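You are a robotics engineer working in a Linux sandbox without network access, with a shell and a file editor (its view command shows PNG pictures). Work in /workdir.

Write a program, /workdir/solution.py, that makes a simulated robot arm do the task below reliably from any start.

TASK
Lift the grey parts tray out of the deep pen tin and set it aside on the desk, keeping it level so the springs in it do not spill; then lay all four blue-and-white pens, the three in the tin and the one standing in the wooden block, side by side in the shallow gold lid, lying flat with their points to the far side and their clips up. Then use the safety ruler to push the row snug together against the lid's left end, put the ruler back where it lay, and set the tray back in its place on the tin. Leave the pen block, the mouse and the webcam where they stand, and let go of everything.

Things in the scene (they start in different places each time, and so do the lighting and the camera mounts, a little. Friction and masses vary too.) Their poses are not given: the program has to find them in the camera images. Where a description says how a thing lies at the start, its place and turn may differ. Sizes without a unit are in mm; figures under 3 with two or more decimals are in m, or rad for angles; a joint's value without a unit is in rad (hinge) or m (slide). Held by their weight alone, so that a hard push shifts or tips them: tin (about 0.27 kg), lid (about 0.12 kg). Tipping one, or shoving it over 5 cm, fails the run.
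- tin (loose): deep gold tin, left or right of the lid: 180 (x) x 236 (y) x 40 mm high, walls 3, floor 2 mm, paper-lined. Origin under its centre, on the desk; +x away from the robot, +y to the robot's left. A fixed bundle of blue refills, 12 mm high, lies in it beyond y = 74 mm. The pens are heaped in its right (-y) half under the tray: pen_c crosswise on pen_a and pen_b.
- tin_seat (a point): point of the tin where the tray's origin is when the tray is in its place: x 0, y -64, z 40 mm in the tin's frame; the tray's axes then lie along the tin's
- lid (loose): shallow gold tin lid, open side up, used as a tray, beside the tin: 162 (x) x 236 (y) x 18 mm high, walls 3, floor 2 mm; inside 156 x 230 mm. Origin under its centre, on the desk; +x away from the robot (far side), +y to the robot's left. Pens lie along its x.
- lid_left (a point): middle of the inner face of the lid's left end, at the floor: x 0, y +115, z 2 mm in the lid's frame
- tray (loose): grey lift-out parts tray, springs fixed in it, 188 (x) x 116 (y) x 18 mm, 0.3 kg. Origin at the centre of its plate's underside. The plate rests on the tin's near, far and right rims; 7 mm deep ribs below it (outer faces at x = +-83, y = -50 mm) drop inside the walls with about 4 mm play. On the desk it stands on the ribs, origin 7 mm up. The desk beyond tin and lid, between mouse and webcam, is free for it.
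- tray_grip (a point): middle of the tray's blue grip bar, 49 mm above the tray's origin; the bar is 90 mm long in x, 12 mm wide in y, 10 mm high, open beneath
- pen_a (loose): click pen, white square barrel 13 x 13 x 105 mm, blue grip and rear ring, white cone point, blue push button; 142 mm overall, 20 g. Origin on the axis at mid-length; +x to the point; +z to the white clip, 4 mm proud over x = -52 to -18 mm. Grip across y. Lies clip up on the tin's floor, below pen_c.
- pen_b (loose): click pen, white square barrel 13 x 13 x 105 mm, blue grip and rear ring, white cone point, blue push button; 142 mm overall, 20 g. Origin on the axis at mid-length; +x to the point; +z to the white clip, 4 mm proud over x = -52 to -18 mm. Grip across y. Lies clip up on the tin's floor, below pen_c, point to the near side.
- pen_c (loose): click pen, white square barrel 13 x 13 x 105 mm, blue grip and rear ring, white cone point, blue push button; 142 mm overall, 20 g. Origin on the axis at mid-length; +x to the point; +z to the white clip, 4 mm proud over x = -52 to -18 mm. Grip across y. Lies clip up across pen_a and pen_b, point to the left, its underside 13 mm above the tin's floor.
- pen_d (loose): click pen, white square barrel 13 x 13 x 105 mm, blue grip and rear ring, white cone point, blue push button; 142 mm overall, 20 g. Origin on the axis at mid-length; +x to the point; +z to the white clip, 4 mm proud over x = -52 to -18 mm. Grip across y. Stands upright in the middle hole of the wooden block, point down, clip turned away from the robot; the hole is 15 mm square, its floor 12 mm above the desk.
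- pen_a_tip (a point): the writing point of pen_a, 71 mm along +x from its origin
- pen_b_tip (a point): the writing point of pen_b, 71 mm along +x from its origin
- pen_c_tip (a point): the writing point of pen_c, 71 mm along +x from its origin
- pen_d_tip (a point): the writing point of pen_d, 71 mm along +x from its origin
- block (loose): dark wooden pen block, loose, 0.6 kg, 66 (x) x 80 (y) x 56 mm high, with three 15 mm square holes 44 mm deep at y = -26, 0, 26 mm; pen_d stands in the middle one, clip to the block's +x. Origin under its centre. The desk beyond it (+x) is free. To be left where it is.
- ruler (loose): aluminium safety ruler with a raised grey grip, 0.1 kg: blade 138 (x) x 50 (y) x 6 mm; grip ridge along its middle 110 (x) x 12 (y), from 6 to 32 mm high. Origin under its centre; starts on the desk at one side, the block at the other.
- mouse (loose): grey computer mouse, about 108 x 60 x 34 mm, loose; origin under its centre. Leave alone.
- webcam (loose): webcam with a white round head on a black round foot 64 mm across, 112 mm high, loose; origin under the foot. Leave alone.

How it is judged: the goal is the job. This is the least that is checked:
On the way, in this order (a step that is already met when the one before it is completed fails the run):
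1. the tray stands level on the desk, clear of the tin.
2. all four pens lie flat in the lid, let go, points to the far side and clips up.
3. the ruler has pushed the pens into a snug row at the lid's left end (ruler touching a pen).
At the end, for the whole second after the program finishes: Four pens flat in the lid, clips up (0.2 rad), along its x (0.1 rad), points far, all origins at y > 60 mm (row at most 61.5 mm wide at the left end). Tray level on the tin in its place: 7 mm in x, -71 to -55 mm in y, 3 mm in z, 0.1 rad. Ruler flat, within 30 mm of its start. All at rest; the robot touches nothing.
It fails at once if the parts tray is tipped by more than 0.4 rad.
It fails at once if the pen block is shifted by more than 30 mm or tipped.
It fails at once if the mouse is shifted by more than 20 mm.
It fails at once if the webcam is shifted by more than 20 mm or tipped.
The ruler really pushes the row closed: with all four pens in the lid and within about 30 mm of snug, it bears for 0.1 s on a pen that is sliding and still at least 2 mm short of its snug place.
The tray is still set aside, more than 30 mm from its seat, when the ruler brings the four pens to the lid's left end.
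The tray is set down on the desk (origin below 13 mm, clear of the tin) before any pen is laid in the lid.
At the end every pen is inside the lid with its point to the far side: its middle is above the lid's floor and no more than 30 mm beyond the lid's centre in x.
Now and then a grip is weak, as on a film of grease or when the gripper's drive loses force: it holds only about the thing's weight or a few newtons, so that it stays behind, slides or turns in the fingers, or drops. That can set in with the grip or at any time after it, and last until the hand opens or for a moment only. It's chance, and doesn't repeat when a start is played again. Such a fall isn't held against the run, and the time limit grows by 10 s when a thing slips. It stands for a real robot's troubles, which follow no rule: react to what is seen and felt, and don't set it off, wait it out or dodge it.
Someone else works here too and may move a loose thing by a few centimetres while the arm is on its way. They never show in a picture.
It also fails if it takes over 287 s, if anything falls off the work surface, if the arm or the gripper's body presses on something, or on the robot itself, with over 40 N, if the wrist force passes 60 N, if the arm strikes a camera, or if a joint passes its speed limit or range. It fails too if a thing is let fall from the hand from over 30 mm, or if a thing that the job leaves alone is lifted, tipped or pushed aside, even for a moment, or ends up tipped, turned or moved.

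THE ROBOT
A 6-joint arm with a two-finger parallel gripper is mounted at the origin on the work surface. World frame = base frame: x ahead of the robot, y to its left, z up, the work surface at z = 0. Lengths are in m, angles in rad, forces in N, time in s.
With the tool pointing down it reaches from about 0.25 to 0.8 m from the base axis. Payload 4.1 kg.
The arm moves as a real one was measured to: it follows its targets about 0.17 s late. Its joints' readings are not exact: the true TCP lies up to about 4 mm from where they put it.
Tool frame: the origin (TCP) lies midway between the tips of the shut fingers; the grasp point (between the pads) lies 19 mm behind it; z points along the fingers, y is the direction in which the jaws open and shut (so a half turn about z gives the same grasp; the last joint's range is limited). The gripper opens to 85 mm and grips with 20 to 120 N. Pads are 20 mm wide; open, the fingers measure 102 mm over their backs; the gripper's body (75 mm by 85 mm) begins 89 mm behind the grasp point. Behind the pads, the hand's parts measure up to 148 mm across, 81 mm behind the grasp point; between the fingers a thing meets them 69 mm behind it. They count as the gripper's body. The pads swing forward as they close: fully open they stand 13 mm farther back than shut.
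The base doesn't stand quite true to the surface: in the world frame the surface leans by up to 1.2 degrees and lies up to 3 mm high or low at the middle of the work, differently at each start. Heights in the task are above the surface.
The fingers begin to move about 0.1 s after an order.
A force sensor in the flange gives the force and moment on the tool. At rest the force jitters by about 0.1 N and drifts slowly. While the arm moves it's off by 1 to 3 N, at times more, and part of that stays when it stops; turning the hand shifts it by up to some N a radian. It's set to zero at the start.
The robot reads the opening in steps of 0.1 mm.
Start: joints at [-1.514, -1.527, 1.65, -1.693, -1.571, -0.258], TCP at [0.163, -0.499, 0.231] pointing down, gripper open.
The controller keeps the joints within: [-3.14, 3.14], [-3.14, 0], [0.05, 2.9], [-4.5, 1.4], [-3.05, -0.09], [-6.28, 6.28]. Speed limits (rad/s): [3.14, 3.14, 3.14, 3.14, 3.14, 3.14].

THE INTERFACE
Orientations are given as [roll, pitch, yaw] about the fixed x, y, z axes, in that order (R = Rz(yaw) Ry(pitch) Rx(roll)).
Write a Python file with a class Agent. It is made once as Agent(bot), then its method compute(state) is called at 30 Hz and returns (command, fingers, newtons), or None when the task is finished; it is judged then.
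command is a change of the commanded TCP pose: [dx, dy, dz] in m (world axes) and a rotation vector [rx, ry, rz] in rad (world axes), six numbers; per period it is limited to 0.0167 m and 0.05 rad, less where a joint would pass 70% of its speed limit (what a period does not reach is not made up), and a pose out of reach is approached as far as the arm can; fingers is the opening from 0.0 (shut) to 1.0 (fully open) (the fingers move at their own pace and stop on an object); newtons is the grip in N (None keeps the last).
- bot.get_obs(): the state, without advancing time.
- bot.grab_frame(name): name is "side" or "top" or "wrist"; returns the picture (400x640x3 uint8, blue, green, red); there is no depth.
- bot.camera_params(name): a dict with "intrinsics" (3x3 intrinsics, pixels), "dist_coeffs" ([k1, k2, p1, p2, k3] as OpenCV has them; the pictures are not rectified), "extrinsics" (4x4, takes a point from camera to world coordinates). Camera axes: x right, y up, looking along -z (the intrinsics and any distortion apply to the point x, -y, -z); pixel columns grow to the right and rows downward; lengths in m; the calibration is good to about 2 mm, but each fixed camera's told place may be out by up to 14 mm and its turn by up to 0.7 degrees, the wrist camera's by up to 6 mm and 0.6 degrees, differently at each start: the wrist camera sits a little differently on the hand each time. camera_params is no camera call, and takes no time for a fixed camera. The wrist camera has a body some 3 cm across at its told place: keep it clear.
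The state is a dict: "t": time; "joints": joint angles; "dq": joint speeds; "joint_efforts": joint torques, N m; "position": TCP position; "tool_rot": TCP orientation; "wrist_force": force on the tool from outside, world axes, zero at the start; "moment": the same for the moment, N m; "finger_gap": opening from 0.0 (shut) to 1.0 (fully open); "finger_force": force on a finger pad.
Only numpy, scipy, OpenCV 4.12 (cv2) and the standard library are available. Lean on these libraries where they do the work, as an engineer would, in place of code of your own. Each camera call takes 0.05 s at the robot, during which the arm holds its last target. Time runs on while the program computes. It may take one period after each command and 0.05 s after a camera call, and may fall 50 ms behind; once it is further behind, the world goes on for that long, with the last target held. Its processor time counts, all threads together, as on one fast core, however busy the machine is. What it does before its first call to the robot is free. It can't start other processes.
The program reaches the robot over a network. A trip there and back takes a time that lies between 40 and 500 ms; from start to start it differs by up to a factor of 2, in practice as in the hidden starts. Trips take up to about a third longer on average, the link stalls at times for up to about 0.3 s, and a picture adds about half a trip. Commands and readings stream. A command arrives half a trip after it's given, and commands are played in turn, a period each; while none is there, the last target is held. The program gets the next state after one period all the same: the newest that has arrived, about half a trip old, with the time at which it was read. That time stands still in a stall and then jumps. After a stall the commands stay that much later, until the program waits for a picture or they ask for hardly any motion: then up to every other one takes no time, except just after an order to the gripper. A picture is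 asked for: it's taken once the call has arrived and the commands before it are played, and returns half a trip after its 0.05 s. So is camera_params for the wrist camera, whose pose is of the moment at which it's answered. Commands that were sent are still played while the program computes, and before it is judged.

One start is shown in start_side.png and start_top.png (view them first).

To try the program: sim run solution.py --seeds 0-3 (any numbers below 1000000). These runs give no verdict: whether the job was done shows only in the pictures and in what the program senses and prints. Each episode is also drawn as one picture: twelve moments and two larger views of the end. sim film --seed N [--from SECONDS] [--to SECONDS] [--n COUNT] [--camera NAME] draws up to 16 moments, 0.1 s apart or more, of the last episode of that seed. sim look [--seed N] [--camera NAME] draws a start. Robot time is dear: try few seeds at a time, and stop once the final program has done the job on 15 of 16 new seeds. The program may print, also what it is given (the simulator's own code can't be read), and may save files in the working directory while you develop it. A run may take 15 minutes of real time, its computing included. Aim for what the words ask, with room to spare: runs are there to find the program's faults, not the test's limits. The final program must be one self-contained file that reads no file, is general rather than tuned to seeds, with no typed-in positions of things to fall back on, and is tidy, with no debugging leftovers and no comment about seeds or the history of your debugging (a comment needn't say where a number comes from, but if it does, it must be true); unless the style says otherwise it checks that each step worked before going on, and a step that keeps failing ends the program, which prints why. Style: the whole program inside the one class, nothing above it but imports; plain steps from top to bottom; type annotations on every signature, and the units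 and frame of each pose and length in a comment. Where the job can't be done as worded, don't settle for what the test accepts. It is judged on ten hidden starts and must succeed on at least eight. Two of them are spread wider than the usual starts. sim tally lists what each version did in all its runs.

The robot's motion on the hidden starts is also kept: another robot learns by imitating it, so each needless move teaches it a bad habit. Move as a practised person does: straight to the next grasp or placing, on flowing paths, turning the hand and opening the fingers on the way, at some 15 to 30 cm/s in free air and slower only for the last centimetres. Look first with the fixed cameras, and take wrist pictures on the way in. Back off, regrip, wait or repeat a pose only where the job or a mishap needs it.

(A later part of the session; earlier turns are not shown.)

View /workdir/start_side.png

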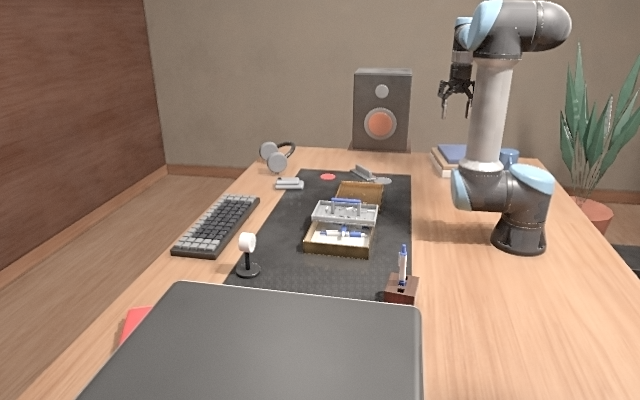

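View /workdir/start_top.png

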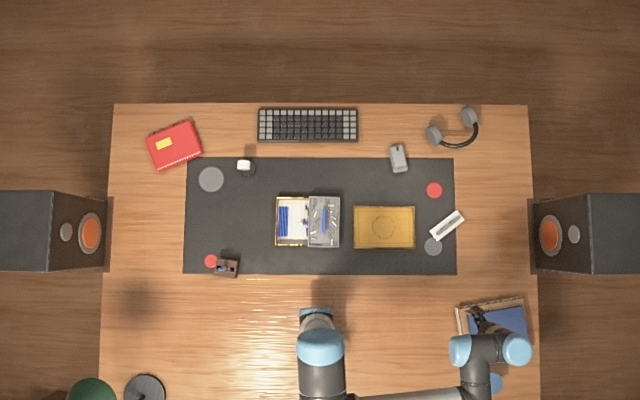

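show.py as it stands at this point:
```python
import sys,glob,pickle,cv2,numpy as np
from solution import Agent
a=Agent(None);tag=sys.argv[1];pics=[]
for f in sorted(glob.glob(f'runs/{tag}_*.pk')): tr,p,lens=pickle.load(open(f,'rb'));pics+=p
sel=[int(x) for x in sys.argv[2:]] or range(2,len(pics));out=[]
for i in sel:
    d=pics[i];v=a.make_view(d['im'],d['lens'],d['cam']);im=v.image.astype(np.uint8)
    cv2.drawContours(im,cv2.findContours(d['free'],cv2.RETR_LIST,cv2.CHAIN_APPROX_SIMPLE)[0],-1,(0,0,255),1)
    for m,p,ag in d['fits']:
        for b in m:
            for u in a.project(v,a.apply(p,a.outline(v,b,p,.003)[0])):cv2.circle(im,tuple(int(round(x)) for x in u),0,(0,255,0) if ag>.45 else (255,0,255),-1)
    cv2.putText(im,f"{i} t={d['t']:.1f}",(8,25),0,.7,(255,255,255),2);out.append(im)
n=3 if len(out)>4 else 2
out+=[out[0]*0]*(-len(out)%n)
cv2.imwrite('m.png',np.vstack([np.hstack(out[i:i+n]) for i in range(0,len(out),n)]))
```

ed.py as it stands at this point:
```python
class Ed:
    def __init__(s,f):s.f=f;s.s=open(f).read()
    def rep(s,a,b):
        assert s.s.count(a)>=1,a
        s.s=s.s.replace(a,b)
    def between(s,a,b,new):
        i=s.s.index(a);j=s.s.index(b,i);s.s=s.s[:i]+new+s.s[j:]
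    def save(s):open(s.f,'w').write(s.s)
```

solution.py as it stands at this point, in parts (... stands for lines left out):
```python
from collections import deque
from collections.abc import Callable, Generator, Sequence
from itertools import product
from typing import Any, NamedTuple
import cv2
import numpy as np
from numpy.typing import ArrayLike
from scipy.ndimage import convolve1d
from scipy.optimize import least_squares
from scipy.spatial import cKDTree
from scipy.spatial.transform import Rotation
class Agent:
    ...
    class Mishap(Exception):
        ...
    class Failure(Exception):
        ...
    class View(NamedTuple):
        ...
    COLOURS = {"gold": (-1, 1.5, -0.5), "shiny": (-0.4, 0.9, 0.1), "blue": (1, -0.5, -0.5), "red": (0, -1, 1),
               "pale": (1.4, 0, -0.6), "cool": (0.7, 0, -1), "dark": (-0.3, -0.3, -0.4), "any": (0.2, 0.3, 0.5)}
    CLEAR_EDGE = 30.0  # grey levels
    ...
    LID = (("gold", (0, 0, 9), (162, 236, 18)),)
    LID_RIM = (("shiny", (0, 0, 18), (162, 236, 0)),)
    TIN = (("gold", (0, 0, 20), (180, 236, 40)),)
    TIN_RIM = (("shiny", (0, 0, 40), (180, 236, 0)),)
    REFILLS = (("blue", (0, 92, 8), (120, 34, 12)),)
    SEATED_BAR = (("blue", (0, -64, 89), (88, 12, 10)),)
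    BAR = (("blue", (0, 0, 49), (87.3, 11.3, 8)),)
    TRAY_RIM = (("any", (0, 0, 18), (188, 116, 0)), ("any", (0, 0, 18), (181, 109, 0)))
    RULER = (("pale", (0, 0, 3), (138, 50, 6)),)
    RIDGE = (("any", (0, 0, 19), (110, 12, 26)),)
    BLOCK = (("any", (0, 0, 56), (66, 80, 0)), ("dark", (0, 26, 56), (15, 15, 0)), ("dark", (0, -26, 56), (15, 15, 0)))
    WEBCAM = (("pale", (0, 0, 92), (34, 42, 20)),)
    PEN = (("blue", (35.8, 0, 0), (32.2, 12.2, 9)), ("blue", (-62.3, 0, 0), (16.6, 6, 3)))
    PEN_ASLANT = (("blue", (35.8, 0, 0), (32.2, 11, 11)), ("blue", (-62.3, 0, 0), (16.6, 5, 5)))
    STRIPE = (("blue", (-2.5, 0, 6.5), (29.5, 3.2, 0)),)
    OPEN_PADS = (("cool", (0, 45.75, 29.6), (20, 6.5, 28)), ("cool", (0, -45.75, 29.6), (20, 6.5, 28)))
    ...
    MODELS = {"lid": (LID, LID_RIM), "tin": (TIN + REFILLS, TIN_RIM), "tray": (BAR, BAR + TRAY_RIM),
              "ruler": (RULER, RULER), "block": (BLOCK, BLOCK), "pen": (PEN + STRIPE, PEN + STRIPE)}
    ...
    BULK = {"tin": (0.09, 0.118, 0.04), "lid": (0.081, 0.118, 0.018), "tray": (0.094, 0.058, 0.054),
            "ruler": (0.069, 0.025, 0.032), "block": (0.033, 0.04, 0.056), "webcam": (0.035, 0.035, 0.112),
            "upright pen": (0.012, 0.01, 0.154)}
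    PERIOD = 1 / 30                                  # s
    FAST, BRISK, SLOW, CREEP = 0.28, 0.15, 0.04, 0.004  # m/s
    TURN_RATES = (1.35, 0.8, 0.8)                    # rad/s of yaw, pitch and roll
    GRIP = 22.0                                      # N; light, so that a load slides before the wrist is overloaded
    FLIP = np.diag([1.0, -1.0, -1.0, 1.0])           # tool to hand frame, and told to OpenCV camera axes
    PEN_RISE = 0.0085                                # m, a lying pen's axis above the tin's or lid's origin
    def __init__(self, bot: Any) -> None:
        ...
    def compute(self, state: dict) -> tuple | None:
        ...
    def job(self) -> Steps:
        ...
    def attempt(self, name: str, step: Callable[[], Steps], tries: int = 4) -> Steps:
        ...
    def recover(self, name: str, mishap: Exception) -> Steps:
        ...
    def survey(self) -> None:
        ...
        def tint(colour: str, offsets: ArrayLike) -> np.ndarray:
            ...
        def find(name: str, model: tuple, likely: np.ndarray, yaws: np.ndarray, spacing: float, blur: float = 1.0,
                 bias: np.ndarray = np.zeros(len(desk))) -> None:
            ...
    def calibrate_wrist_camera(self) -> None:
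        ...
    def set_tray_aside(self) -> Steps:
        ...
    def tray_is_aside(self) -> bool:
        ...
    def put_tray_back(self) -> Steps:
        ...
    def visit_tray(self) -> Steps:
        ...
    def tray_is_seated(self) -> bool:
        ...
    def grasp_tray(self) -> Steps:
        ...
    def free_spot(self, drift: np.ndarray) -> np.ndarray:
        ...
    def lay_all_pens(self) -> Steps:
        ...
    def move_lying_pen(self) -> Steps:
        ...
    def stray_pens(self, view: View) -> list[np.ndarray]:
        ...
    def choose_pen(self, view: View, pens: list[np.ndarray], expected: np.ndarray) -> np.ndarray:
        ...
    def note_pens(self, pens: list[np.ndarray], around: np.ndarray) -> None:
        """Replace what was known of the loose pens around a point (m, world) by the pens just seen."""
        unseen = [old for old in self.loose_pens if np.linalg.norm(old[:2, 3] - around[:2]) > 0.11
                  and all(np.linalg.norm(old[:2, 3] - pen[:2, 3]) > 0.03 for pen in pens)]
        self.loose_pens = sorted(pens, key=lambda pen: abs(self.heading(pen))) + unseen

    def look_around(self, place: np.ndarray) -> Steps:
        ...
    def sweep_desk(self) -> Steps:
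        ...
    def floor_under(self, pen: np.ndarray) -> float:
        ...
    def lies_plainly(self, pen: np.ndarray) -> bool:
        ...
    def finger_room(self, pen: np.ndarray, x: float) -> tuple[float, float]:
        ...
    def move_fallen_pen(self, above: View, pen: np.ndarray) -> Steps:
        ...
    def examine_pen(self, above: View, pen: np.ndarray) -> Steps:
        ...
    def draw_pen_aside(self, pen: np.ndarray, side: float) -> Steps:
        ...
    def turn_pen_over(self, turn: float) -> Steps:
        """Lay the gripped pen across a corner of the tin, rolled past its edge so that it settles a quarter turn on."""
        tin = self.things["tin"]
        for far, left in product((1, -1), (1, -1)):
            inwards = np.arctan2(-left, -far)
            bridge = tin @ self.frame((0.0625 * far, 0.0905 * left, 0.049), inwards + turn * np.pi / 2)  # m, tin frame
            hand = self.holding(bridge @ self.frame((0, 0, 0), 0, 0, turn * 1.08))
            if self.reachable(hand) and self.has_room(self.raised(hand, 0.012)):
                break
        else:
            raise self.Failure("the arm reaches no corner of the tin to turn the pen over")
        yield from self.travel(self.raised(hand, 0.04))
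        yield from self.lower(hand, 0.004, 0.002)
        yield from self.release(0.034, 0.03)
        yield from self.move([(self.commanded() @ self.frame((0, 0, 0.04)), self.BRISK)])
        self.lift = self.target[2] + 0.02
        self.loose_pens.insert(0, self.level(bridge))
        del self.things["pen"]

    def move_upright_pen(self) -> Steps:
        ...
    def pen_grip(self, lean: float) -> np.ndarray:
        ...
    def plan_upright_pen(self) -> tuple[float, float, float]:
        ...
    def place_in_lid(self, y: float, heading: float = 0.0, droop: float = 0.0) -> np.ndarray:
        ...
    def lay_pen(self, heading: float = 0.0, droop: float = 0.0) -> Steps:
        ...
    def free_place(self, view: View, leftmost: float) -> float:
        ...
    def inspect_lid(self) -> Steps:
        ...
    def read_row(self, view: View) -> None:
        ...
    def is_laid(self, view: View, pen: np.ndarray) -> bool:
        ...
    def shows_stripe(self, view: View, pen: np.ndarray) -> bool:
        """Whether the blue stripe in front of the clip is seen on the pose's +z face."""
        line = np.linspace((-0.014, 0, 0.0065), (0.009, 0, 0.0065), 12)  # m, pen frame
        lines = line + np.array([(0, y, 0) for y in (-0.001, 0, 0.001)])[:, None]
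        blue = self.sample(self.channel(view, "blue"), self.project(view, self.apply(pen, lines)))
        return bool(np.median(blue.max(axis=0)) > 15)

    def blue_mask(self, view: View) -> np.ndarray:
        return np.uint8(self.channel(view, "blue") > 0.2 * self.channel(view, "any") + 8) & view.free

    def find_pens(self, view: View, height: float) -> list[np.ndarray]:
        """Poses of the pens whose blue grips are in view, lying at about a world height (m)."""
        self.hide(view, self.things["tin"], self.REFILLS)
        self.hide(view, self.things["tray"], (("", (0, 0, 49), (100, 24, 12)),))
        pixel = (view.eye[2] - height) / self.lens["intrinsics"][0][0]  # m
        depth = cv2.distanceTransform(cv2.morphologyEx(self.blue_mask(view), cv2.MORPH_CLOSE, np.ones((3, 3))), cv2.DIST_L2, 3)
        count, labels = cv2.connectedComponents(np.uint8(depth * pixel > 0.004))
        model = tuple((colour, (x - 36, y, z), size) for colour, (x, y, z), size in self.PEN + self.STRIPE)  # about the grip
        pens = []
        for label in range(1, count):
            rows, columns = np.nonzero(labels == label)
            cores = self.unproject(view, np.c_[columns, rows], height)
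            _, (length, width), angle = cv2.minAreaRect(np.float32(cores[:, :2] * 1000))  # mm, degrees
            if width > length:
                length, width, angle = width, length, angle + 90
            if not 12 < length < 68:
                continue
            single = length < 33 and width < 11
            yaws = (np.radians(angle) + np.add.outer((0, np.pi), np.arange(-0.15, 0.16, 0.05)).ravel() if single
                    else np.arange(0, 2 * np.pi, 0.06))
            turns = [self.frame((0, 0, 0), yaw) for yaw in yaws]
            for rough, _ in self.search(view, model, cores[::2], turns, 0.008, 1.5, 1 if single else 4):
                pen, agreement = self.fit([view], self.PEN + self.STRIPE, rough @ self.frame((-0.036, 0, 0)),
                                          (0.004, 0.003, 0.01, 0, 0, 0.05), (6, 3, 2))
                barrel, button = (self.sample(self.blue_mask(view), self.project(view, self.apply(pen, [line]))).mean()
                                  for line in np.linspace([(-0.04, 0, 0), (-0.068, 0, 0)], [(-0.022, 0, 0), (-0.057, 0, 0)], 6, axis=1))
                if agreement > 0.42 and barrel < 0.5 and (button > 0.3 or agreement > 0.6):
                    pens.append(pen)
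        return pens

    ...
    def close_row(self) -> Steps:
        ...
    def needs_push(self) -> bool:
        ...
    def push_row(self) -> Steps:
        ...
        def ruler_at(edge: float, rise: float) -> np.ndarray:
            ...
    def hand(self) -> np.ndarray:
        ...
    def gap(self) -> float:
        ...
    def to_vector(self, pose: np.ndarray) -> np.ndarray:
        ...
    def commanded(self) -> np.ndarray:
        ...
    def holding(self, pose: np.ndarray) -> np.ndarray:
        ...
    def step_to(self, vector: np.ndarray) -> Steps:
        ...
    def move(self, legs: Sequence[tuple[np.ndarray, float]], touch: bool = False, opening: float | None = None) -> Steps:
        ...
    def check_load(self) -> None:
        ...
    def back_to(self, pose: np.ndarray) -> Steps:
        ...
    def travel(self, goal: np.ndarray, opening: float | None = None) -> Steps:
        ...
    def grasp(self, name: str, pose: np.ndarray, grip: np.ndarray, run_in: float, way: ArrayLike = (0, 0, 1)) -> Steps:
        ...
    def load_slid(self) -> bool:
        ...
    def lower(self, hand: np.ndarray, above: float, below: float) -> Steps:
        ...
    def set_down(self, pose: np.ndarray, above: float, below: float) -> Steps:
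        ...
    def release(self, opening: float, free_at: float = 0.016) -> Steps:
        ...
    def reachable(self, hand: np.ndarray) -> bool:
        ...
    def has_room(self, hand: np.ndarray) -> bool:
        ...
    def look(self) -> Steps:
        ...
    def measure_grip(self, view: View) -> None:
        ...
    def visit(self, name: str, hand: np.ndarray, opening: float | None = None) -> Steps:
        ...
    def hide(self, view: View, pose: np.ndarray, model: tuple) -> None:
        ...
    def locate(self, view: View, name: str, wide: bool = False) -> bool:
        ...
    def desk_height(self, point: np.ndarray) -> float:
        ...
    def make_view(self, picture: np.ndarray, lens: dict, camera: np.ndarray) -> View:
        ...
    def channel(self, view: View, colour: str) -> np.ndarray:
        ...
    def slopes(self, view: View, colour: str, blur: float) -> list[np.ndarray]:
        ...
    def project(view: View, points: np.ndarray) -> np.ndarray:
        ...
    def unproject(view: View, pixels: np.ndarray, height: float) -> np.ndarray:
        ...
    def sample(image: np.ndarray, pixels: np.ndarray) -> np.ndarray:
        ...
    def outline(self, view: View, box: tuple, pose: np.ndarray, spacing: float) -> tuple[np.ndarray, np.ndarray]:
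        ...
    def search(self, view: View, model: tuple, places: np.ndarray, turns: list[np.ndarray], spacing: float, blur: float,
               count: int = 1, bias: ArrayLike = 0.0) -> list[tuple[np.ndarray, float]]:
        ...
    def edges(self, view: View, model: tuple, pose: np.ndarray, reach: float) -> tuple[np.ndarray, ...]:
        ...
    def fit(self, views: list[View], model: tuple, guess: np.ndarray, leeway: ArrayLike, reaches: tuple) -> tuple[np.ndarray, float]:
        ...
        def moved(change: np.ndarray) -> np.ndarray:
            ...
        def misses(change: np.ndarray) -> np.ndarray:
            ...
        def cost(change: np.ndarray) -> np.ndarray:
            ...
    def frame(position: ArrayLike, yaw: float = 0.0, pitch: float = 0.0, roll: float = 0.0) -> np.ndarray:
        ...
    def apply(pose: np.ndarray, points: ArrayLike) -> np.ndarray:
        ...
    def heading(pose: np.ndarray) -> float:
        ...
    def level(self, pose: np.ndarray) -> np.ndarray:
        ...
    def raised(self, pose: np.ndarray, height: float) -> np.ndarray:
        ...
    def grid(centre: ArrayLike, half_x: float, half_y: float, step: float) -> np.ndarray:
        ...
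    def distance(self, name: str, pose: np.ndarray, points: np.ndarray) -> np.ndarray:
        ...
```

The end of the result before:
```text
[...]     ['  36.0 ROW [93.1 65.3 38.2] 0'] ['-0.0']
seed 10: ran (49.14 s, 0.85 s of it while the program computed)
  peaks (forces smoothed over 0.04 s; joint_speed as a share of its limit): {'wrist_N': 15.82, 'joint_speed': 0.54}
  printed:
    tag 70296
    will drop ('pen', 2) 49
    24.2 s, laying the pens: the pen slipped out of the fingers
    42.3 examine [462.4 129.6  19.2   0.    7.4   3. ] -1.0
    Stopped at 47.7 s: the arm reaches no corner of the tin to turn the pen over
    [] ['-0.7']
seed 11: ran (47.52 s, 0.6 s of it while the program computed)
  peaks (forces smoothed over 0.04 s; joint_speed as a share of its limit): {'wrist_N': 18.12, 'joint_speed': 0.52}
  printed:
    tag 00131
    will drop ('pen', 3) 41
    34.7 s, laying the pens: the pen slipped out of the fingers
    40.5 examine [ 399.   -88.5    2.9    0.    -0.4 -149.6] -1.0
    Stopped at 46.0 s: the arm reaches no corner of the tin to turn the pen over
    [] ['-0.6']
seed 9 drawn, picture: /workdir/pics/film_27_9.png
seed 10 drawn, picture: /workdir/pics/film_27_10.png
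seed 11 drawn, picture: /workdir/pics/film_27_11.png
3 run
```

```bash
cd /workdir && grep -v "room\|locate" runs/47955.log | sed -n 14,75p; grep -v "room\|locate" runs/70296.log | sed -n 22,90p; python3 show.py 47955 4 6 12 13 14; cp m.png m1.png;  python3 show.py 70296; cp m.png m2.png
```

View /workdir/m1.png

View /workdir/m2.png

```text
   9.9 RELEASE [701.2 184.2  38.8  -0.   -0.    3. ]
  10.2 SETDOWN dz -0.0
  12.7 LOOK 4 [496.9 169.5  96.3  -0.   -0.   93.1] gap 23.9
  12.7    fit find_pens  [496.7 214.3  27.4   0.    0.  101.9] 0.97
  12.7    fit find_pens  [495.9 252.5  10.5   0.    0.  177.9] 0.87
  12.7    fit find_pens  [497.2 175.6   8.7   0.    0.   -2.3] 0.86
  12.7    fit choose_pen  [496.6 214.2  23.7   0.    0.  101.8] 0.95
  14.3 GRASP pen [496.6 214.2  19.5   0.    0.  101.8] 10.9 24
  16.8    inhand [-1.2 -0.   4.2  0.   0.  -0.1] 0.59 was [ 0.   0.   4.2 -0.   0.  -0. ]
  16.8 LOOK 5 [476.1 -17.2  80.8   0.    0.    3.5] gap 10.9
  17.9 RELEASE [476.4   3.5  10.8   0.    0.    4.7]
  20.0 LOOK 6 [462.2 176.9  83.7  -0.   -0.   -2.3] gap 23.9
  20.0    fit find_pens  [497.2 175.9  13.    0.    0.   -2.2] 0.96
  20.0    fit find_pens  [474.9   4.6  12.1   0.    0.    4.6] 0.93
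  20.0    fit choose_pen  [497.4 176.   10.5   0.    0.   -2.2] 0.99
  21.6 GRASP pen [497.4 176.    6.3   0.    0.   -2.2] 10.9 24
  23.6    inhand [-0.8  0.   4.2  0.   0.  -0. ] 0.71 was [ 0.   0.   4.2  0.   0.  -0. ]
  23.6 LOOK 7 [442.5 -27.1  85.6   0.    0.    4.6] gap 10.9
  24.8 RELEASE [478.2 -23.5   9.6   0.    0.    4.7]
  27.4 LOOK 8 [ 455. -285.  175.    0.   50.    0.] gap 30.0
  27.4    fit move_upright_pen  [ 420.5 -289.5   90.7 -162.1   88.7 -161.3] 0.79
  28.9 GRASP pen [ 419.7 -290.2   85.8   -0.    50.     0.9] 10.7 23
  32.5    inhand [-4.3  0.1  0.3  0.  40.   0. ] 0.63 was [-4.1  0.   0.1 -0.  40.  -0. ]
  32.5 LOOK 9 [447.9 -54.2  91.9   0.  -40.    4.7] gap 10.7
  33.6 RELEASE [482.7 -50.7  17.2  -0.  -40.    4.7]
  36.0 LOOK 10 [425.9 -73.4 119.8  -0.   -0.1   4.8] gap 30.0
  36.0    fit find_pens  [476.5   4.6  10.    0.    0.    4.8] 0.97
  36.0    fit find_pens  [478.7 -23.1  11.3   0.    0.    4.6] 0.99
  36.0    fit find_pens  [480.1 -50.2  11.6   0.    0.    5.1] 0.99
  36.0 ROW [93.1 65.3 38.2] 0
  38.3 LOOK 11 [451.9 245.2 210.   -0.    0.    4.8] gap 30.0
  38.3    fit find_pens  [475.    4.6  11.    0.    0.    4.7] 0.86
  38.3    fit find_pens  [477.1 -22.8  10.9   0.    0.    4.7] 0.87
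  38.3    fit find_pens  [478.3 -49.3  11.7   0.    0.    5.1] 0.87
  38.3    fit find_pens  [496.3 252.6   9.5   0.    0.  178. ] 1.0
  41.5 LOOK 12 [531.3 251.5  84.6  -0.   -0.  178. ] gap 23.9
  41.5    fit find_pens  [495.9 252.4  12.5   0.    0.  178. ] 0.95
  41.5    fit choose_pen  [496.  252.5  10.4   0.    0.  178. ] 0.98
  43.1 GRASP pen [496.  252.5   6.2   0.    0.  178. ] 10.9 24
  44.7 MISHAP laying the pens the pen slipped out of the fingers
  44.7 RELEASE [474.2 103.3  74.7   0.    0.  100.6]
  46.6 LOOK 13 [501.4 121.8 102.8   0.   -0.  125.1] gap 23.9
  46.6    fit find_pens  [492.4 183.4   9.9   0.    0.  149.3] 0.68
  46.6    fit choose_pen  [492.3 183.4  11.    0.    0.  149.3] 0.96
  48.5 LOOK 14 [562.2 213.   83.6  40.1  -0.  149.3] gap 23.9
  48.5    fit examine_pen  [491.8 183.9  11.1   0.   -0.5 149.1] 0.89
  48.5 EXAMINE [491.8 183.9  11.1   0.   -0.5 149.1] 1.0
  53.9 GRASP pen [491.8 183.9   6.9   0.   -0.5 149.1] 10.9 25
  16.2    inhand [-0.7  0.   4.2  0.   0.  -0. ] 0.93 was [ 0.   0.   4.2 -0.   0.   0. ]
  16.2 LOOK 5 [441.2 267.7  80.8  -0.    0.    3.5] gap 10.9
  17.4 RELEASE [475.7 293.9  13.6   0.    0.    3.7]
  20.5 LOOK 6 [ 472.1 -169.7   85.2    0.    -0.   -14.4] gap 23.9
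  20.5    fit find_pens  [ 506.3 -177.7   13.9    0.     0.   -14.3] 1.0
  20.5    fit find_pens  [ 513.  -101.7   11.9    0.     0.   169.2] 0.98
  20.5    fit choose_pen  [ 506.  -177.4   12.7    0.     0.   -14.4] 1.0
  22.1 GRASP pen [ 506.  -177.4    8.5    0.     0.   -14.4] 10.9 24
  24.2 MISHAP laying the pens the pen slipped out of the fingers
  24.2 RELEASE [447.1 227.2  85.7   0.    0.    2.2]
  26.1 LOOK 7 [426.  138.4 106.3  -0.   -0.   -1.5] gap 23.9
  26.1    fit find_pens  [476.3 294.7  16.8   0.    0.    3.1] 0.97
  26.1    fit find_pens  [463.4 134.2  23.1   0.    0.   -2.9] 0.43
  26.1    fit find_pens  [512.4 -96.   17.8   0.    0.  170.2] 0.96
  26.1    fit choose_pen  [512.  -99.1  13.6   0.    0.  170.3] 0.99
  29.3 LOOK 8 [ 546.5 -105.1   88.5    0.    -0.   170.2] gap 23.9
  29.3    fit find_pens  [465.2 132.7  20.2   0.    0.   -7.2] 0.64
  29.3    fit find_pens  [ 513.8 -102.4   16.1    0.     0.   169.7] 0.91
  29.3    fit choose_pen  [ 514.3 -102.7   12.9    0.     0.   169.7] 0.96
  30.9 GRASP pen [ 514.3 -102.7    8.7    0.     0.   169.7] 10.9 24
  34.5    inhand [-0.3  0.1  4.2  0.   0.  -0. ] 0.91 was [ 0.  -0.   4.2  0.   0.   0. ]
  34.5 LOOK 9 [442.8 263.   88.2  -0.    0.    3.8] gap 10.9
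  35.6 RELEASE [477.1 267.   12.9   0.    0.    3.7]
  37.7 LOOK 10 [430.6 137.1  95.2   0.   -0.   -7.2] gap 23.9
  37.7    fit find_pens  [463.2 134.   22.7   0.    0.   -2.6] 0.43
  37.7    fit find_pens  [477.9 268.   16.4   0.    0.    3.3] 0.97
  37.7    fit find_pens  [476.3 294.8  16.9   0.    0.    3. ] 0.97
  39.1 LOOK 11 [425.5 137.6 209.9   0.   -0.   -7.2] gap 23.9
  39.1    fit find_pens  [463.2 131.5  25.3   0.    0.    2.9] 0.68
  39.1    fit find_pens  [478.  270.8  13.6   0.    0.    4. ] 0.83
  39.1    fit find_pens  [476.3 296.9  15.2   0.    0.    3.4] 0.9
  40.4 LOOK 12 [428.2 129.7 100.5  -0.    0.    2.9] gap 23.9
  40.4    fit find_pens  [478.  268.3  15.9   0.    0.    3.4] 0.96
  40.4    fit find_pens  [476.3 294.9  16.6   0.    0.    3. ] 0.97
  40.4    fit find_pens  [463.3 130.3  25.8   0.    0.    2.9] 0.68
  40.4    fit choose_pen  [463.3 130.2  27.9   0.    0.    3. ] 0.96
  42.3 LOOK 13 [415.2 189.  100.4 -40.1   0.    3. ] gap 23.9
  42.3    fit examine_pen  [462.4 129.6  19.2   0.    7.4   3. ] 0.74
  42.3 EXAMINE [462.4 129.6  19.2   0.    7.4   3. ] -1.0
  47.7 GRASP pen [461.8 129.6  15.    0.    7.4   3. ] 10.9 26
```

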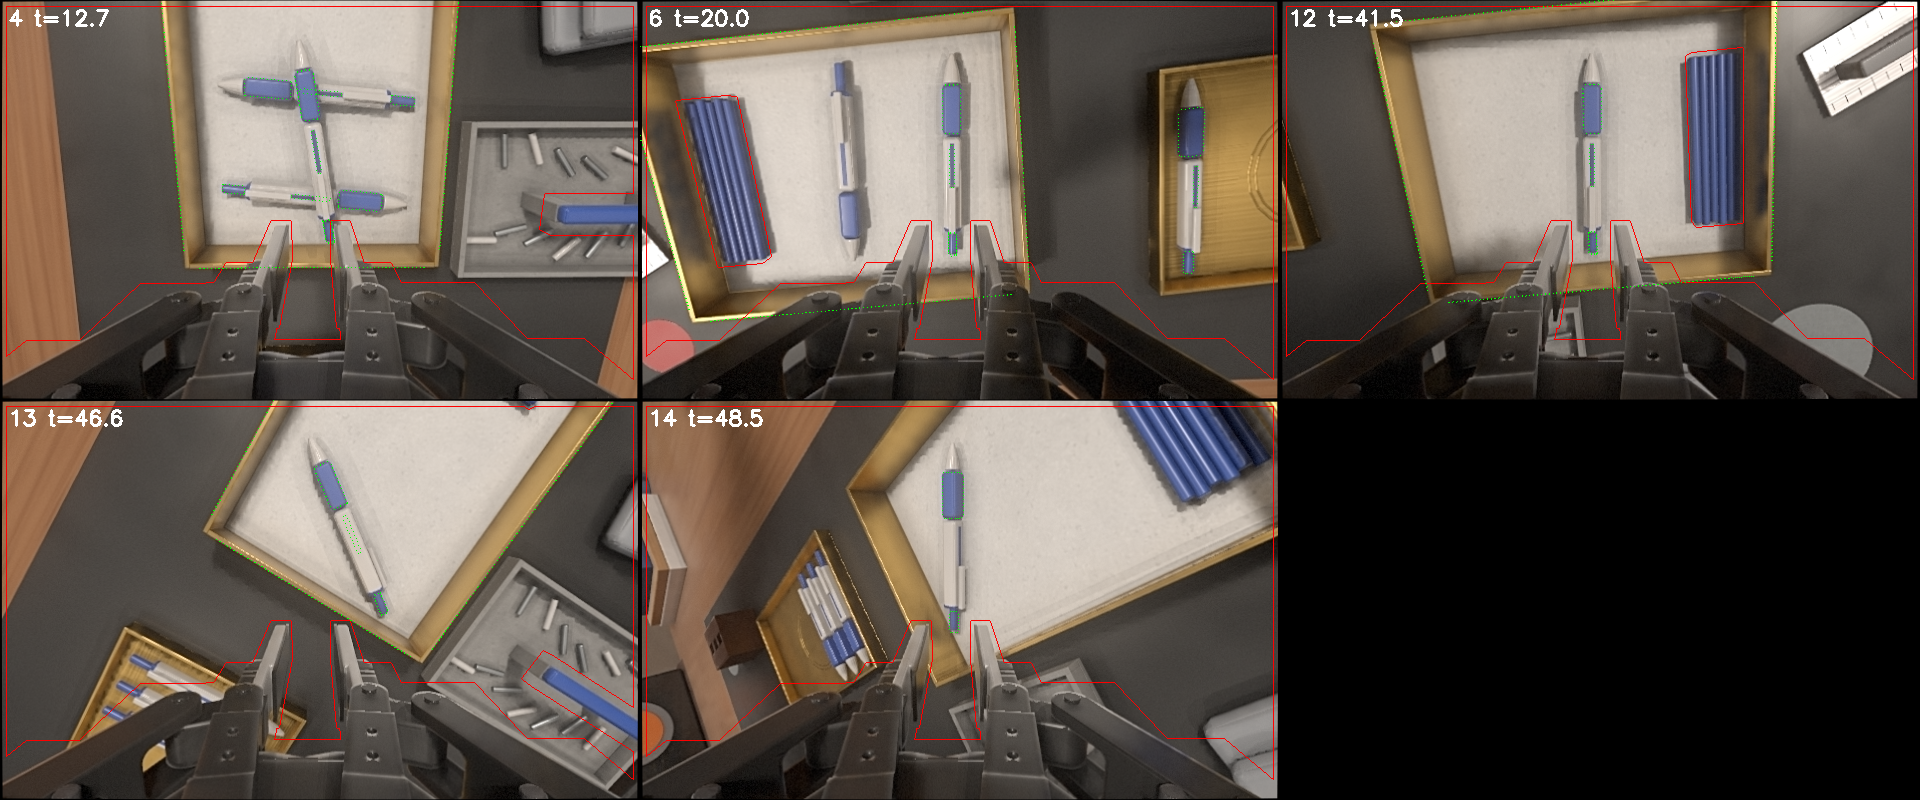

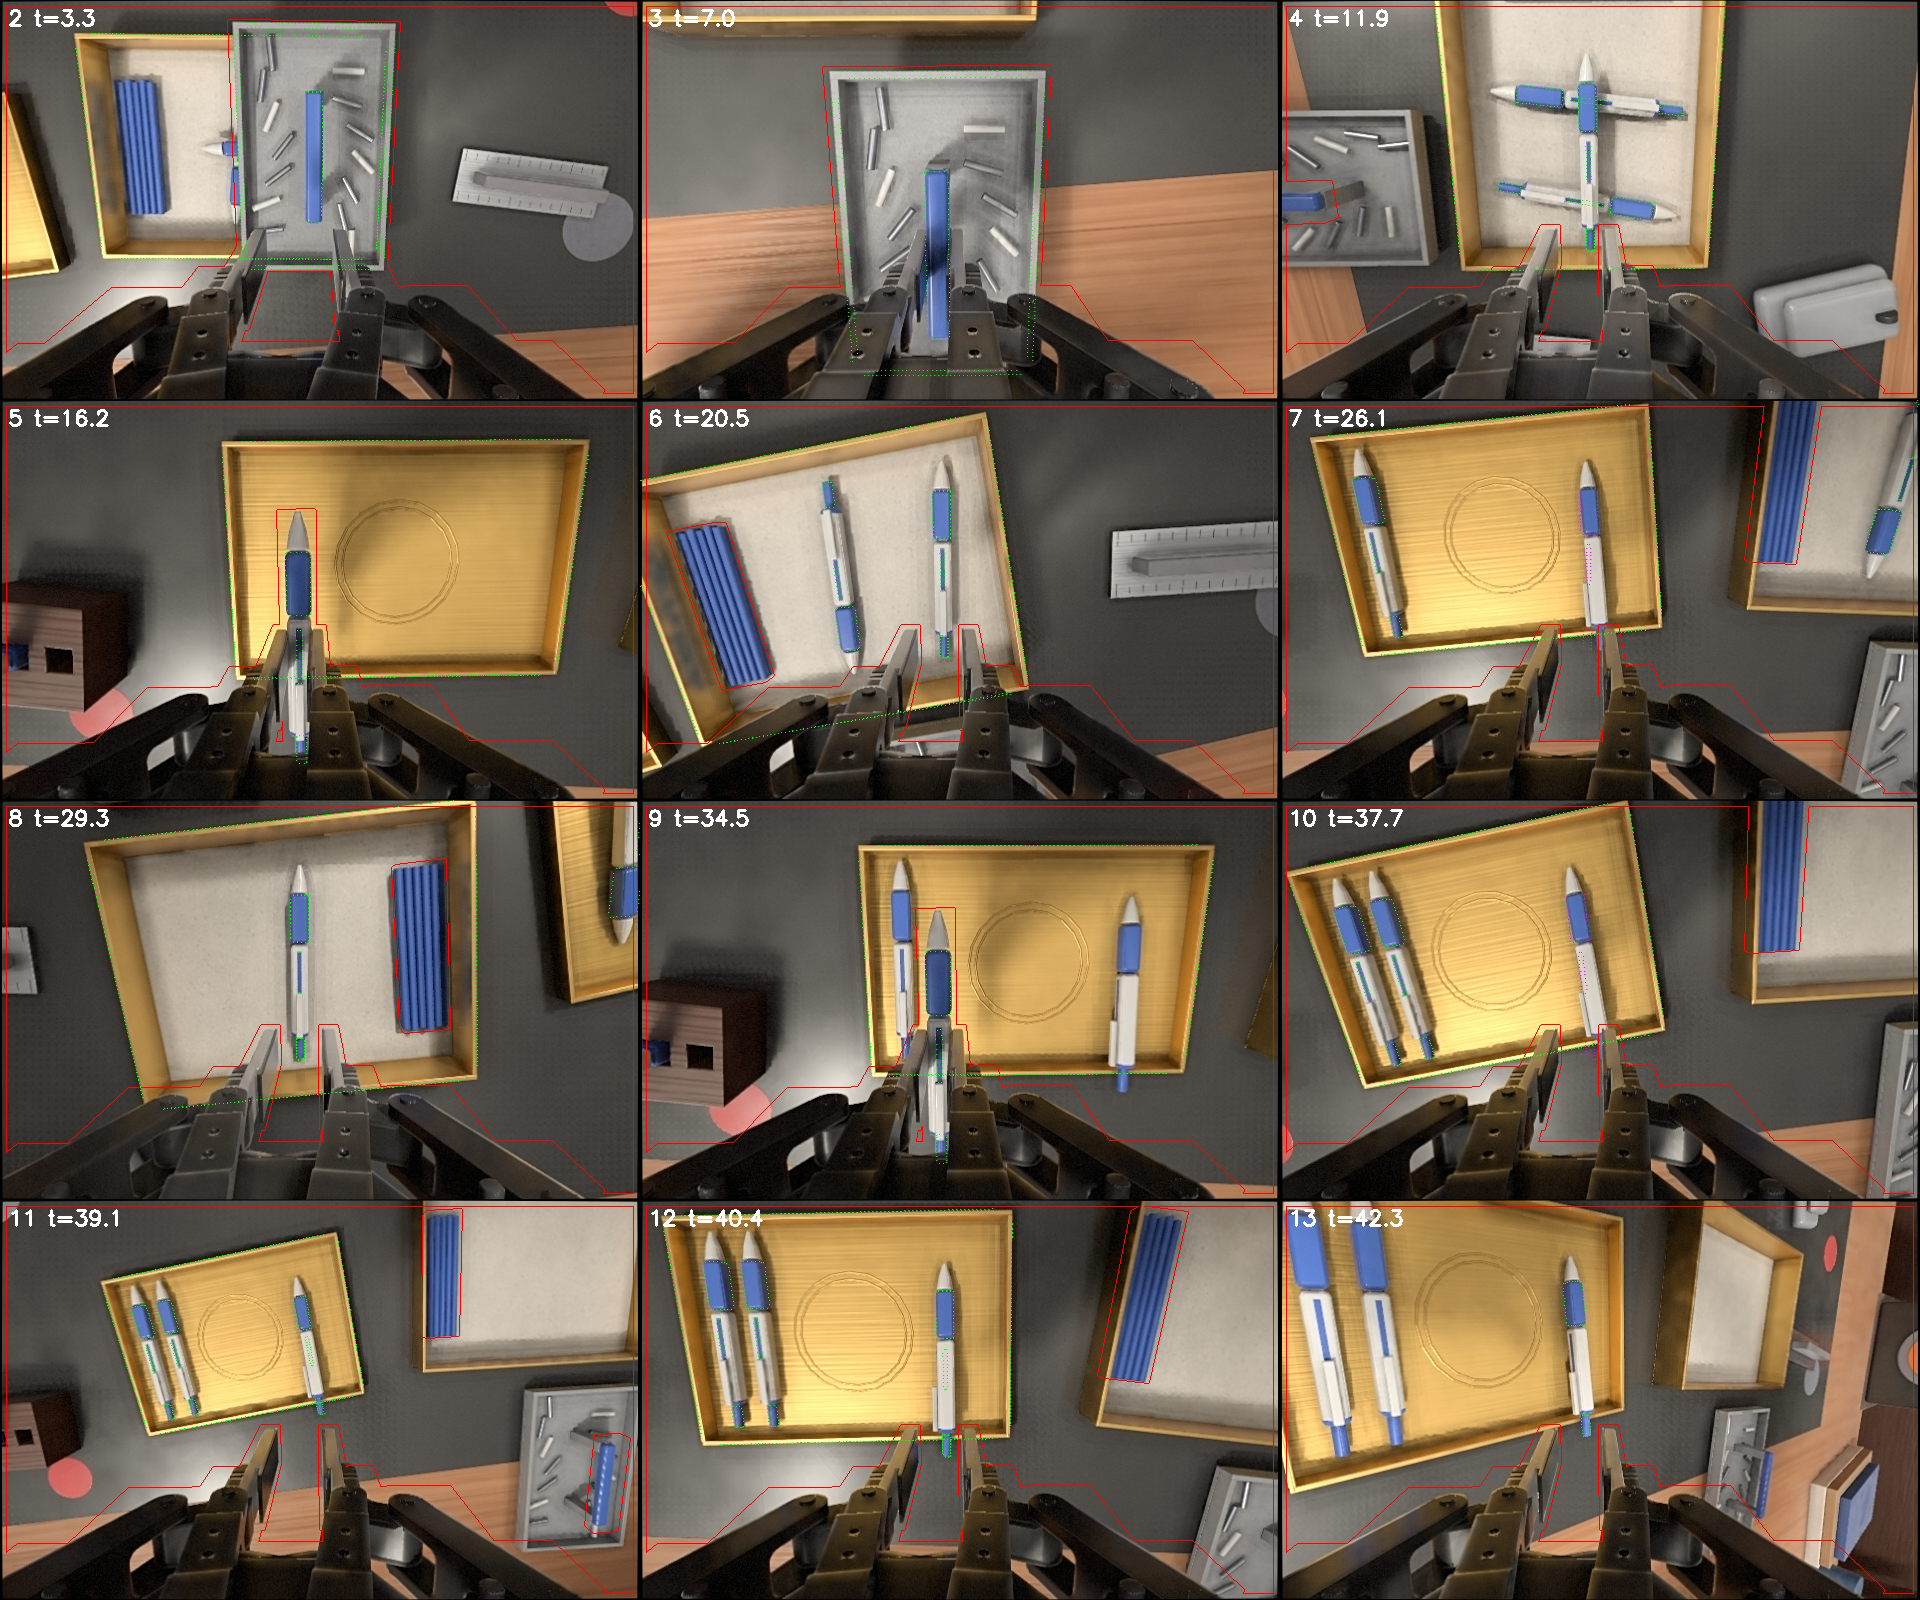

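```bash
cd /workdir && cat > ld.py <<'E'
import glob,pickle,numpy as np,cv2
from solution import Agent
a=Agent(None)
np.set_printoptions(precision=0,suppress=True,linewidth=200)
def load(t,d='runs'):
    pics=[]
    for f in sorted(glob.glob(f'{d}/{t}_*.pk')): pics+=pickle.load(open(f,'rb'))[1]
    return pics
def view(d):
    v=a.make_view(d['im'],d['lens'],d['cam']);v.free[:]=d['free'];a.lens=d['lens'];return v
E
python3 - <<'E'
from ld import *
crops=[]
for t in ('47955','70296','00131'):
    d=load(t)[-1];v=view(d);p=d['fits'][-1][1]
    side=np.sign(a.apply(np.linalg.inv(p),v.eye)[1])
    q=p@a.frame((0,0,0),0,0,-side*np.pi/2)
    line=np.linspace((-0.014,0,0.0065),(0.009,0,0.0065),12)
    lines=line+np.array([(0,y,0) for y in np.arange(-8,8.1,1)/1000])[:,None]
    for c in('blue','any'):print(t,side,c,np.median(a.sample(a.channel(v,c),a.project(v,a.apply(q,lines))),axis=1))
    u=a.project(v,p[:3,3]).astype(int);crops.append(cv2.resize(v.image[max(0,u[1]-100):u[1]+100,u[0]-50:u[0]+50].astype(np.uint8),(400,800),interpolation=cv2.INTER_CUBIC))
cv2.imwrite('m.png',np.hstack(crops))
d=load('47955')[6];v=view(d)
print(a.channel(v,'blue')[210,195:222],a.channel(v,'any')[210,195:222])
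ims=[]
for t,i in(('47955',6),('47955',4),('47955',13),('70296',7),('70296',4),('00131',4)):
    v=view(load(t)[i]);r=(a.channel(v,'blue')-8)/(a.channel(v,'any')+1e-3)
    ims.append(np.uint8(np.dstack([r>.06,r>.1,r>.2])*255))
cv2.imwrite('m1.png',np.vstack([np.hstack(ims[:3]),np.hstack(ims[3:])]))
E
```

View /workdir/m.png

View /workdir/m1.png

```text
47955 -1.0 blue [-12. -12. -11. -10.  -7.  -3.   1.   5.   6.   4.  -0.  -5. -10. -13. -15. -16. -16.]
47955 -1.0 any [173. 167. 161. 155. 149. 146. 138. 100.  97. 123. 149. 162. 169. 180. 198. 193. 199.]
70296 1.0 blue [-18. -20. -21. -21. -19. -15.  -9.  -5.  -3.  -7. -15. -26. -36. -46. -54. -59. -63.]
70296 1.0 any [224. 220. 214. 201. 190. 182. 168. 119.  85.  93. 138. 167. 152. 114. 103. 102. 106.]
00131 -1.0 blue [ -3.  -3.  -2.  -0.   4.  10.  15.  19.  19.  15.   8.  -0.  -7. -11. -14. -15. -16.]
00131 -1.0 any [ 50.  47.  45.  46.  68.  68.  47.  32.  53.  90. 107. 117. 141. 173. 185. 204. 218.]
[-10.  -8.  -3.   5.  16.  24.  30.  32.  32.  34.  34.  35.  38.  40.  42.  43.  42.  42.  40.  36.  30.  24.  18.  12.   6.   2.  -1.] [193. 194. 194. 188. 158. 129. 151. 176. 172. 165. 158. 153. 150. 145. 143. 138. 138. 135. 124. 118. 104. 104. 102. 102. 105. 104. 107.]
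```

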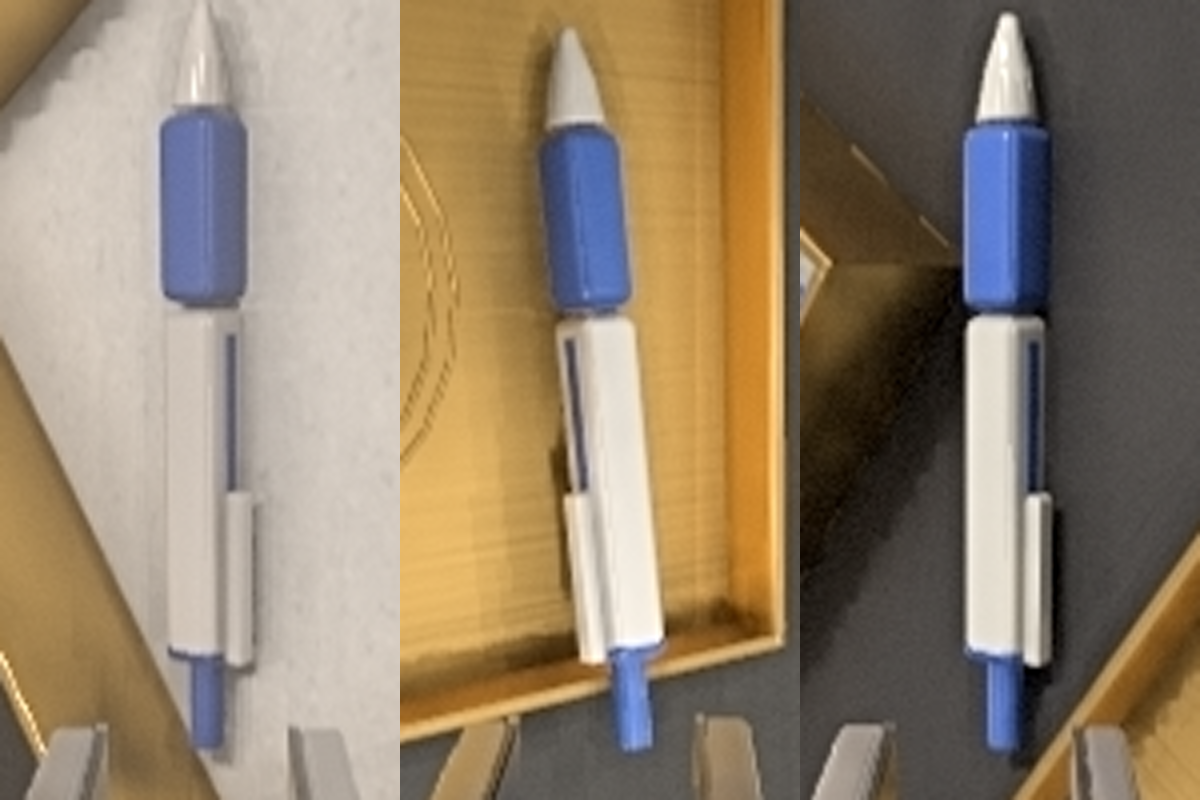

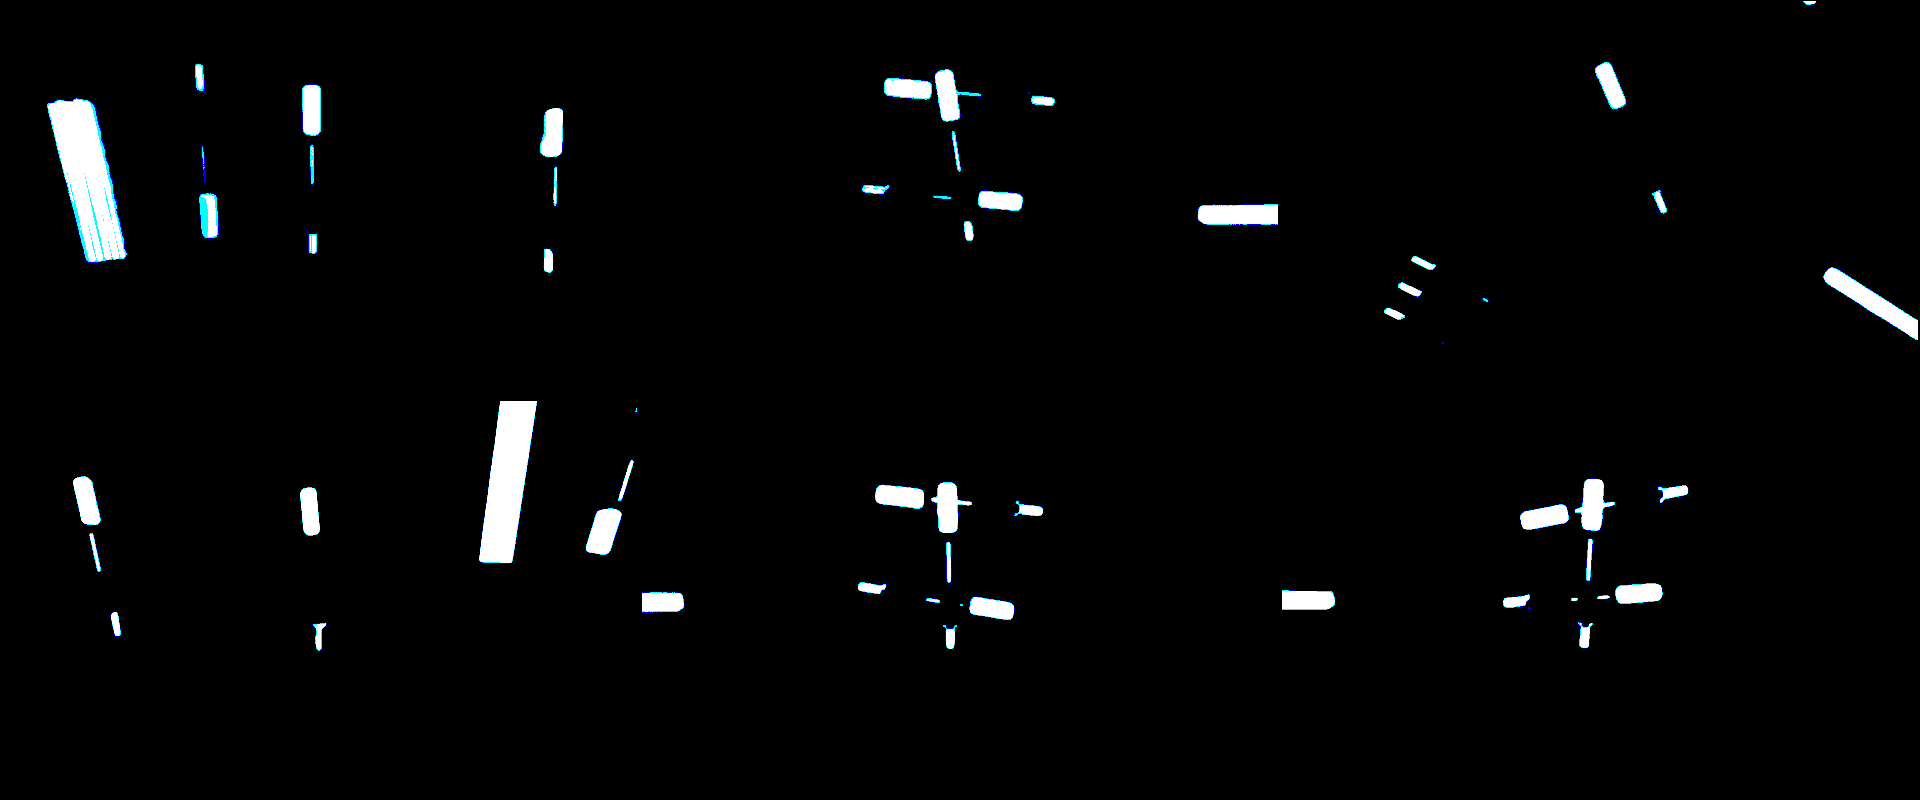

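```bash
cd /workdir && cat > e.py <<'E'
from ed import Ed
e=Ed('solution.py')
e.between('''        """Whether the blue stripe in front''','''    def blue_mask''','''        """Whether the stripe in front of the clip shows on the pose's +z face, as a line darker and bluer than its sides."""
        lines = self.grid((-0.0025, 0, 0.0065), 0.0115, 0.005, 0.0005).reshape(21, -1, 3)  # m, pen frame
        light, blue = (np.median(self.sample(self.channel(view, colour), self.project(view, self.apply(pen, lines))), axis=1)
                       for colour in ("any", "blue"))
        darker = light[7:-7] < 0.88 * np.minimum(light[:-14], light[14:])
        return bool(np.any(darker & (blue[7:-7] > (blue[:-14] + blue[14:]) / 2 + 4)))

''')
e.rep('0.2 * self.channel(view, "any") + 8','0.11 * self.channel(view, "any") + 8')
e.between('''                pen, agreement = self.fit([view], self.PEN + self.STRIPE, rough''','''                barrel, button''','''                rough, leeway = rough @ self.frame((-0.036, 0, 0)), (0.004, 0.003, 0.01, 0, 0, 0.05)
                pen, agreement = self.fit([view], self.PEN + self.STRIPE, rough, leeway, (6, 3, 2))
                if not self.shows_stripe(view, pen):
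                    pen, agreement = self.fit([view], self.PEN, rough, leeway, (6, 3, 2))
''')
e.rep("self.has_room(self.raised(hand, 0.012))","self.has_room(self.raised(hand, 0.025))")
e.rep("np.linalg.norm(old[:2, 3] - around[:2]) > 0.11","np.linalg.norm(old[:2, 3] - around[:2]) > 0.03")
e.save()
E
python3 e.py; python3 - <<'E'
from ld import *
import os,time
np.set_printoptions(precision=2)
def meas(v,pen):
    lines = a.grid((-0.0025, 0, 0.0065), 0.0115, 0.005, 0.0005).reshape(21, -1, 3)
    light, blue = (np.median(a.sample(a.channel(v, c), a.project(v, a.apply(pen, lines))), axis=1) for c in ("any", "blue"))
    r=light[7:-7]/np.minimum(light[:-14], light[14:]);k=r.argmin()
    return '%.2f/%.0f'%(r[k],(blue[7:-7]-(blue[:-14] + blue[14:]) / 2)[k])
for D in('runs','runs1','runs2'):
  for f in glob.glob(D+'/*.log'):
    t=os.path.basename(f)[:5];o=[];w=[]
    for i,d in enumerate(load(t,D)):
        fs=[x for x in d['fits'] if x[0][0][1][0]==35.8 and x[2]>.42]
        if fs and d['gap']>.02:
            v=view(d);o.append(f'{i}:'+','.join(meas(v,x[1]) for x in fs if len(x[0])==3))
            w.append(np.percentile((a.channel(v,'blue')-8)/(a.channel(v,'any')+1e-3),90))
    print(t,'%.2f'%max(w),*o)
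for t in ('47955','70296','00131'):
    d=load(t)[-1];v=view(d);p=d['fits'][-1][1]
    side=np.sign(a.apply(np.linalg.inv(p),v.eye)[1])
    print(meas(v,p@a.frame((0,0,0),0,0,-side*np.pi/2)),meas(v,p))
E
```

```text
47955 -0.11 4:0.56/41,0.73/34,0.57/29 6:0.59/42,0.54/45 10:0.62/41,0.58/44,0.55/43 11:0.59/27,0.53/31,0.57/30,0.59/22 12:0.56/32 13:1.00/0 14:
00131 -0.10 4:0.55/68,0.93/10,0.88/5 6:0.52/60,0.50/56 8:0.45/48 9:0.99/-0 10:0.99/-0 11:
70296 -0.10 4:0.50/54,0.90/8,0.81/7 6:0.49/53,0.55/57 7:0.52/55,1.11/15,0.43/41 8:nan/7,0.48/53 10:1.11/19,0.52/57,0.52/60 11:0.99/4,0.53/39,0.55/35 12:0.52/57,0.52/62,0.99/2 13:
32501 -0.10 4:0.60/53,0.63/48,0.60/35 6:0.57/54,0.59/46,0.56/55 8:0.56/51,0.48/61 12:0.57/56,0.58/54,0.57/50,0.58/52
28771 -0.09 4:0.54/47,0.95/7,0.74/4 6:0.54/44,0.47/51 8:0.53/40 12:0.49/47,0.51/45,0.48/44,0.49/44
17778 -0.13 4:0.44/56,0.83/9,0.96/6 6:0.44/51,0.50/52 8:0.41/45 9:0.40/26 10:0.42/53 14:0.46/55,0.59/49,0.60/41 16:0.52/55,0.51/53,0.48/55,0.49/57
03999 -0.09 4:0.47/58,0.82/9,0.76/3 6:0.43/56,0.49/47,0.45/50 8:0.40/45,0.48/46,0.46/50 12:0.50/45,0.50/45,0.47/40,0.45/46
21842 -0.11 4:0.46/58,0.78/25,0.87/6 6:0.46/54,0.44/31 8:0.45/56,0.43/50 12:0.49/48,0.50/48,0.47/49,0.45/51
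67928 -0.10 4:0.48/54,0.50/44,0.80/4 6:0.48/49,0.46/45 7:0.47/33,0.48/31 8:0.46/51,0.46/44 10:0.44/43 14:0.51/60,0.52/60,0.50/54,0.49/48
64513 -0.10 4:0.52/51,0.82/8,0.57/22 6:0.53/49,0.55/46 8:0.54/56,0.52/51,0.72/36 10:0.49/42,0.46/39,0.46/39 14:0.58/46,0.57/47,0.52/48,0.53/51
47955 -0.11 4:0.57/41,0.74/33,0.57/29 6:0.59/42,0.53/45 7:0.58/40,0.55/43 10:0.46/40 11:0.52/55
00131 -0.10 5:0.55/68,0.95/6,0.83/6 7:0.53/59,0.50/53 9:0.44/48 10:0.99/-1 11:0.99/-0
52049 -0.09 5:0.47/58,0.49/54,0.48/47 7:0.48/54 10:0.38/42,0.48/49 12:0.41/54 16:0.44/47,0.44/53,0.46/54,0.45/52
87189 -0.09 4:0.78/11,0.48/63,0.47/50 6:0.45/54,0.49/49,0.45/52 8:0.46/56,0.47/53,0.47/57 9:0.75/2,0.63/10,0.48/59
03188 -0.10 4:0.49/59,0.48/52,0.49/42 6:0.60/40,0.44/45,0.49/47 8:0.44/45,0.45/44,0.46/43 10:0.40/36,0.66/40,0.53/36 14:0.48/52,0.48/53,0.47/50,0.43/44
70296 -0.10 4:0.50/54,0.92/10,0.81/7 6:0.50/53,0.55/57 7:0.52/55,0.45/41 8:1.17/2,0.48/55 9:0.52/59,1.00/2,0.44/43
25208 -0.10 4:0.56/49,0.92/6,0.86/5 6:0.82/36,0.60/48,0.56/52 8:0.50/58,0.54/45,0.56/40 10:0.56/42,0.47/57,0.52/56 14:0.54/53,0.53/52,0.55/47,0.55/49
0.65/11 1.01/0
0.53/20 0.98/6
0.59/17 0.99/-1
<stdin>:7: RuntimeWarning: invalid value encountered in divide
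<stdin>:7: RuntimeWarning: divide by zero encountered in divide
```

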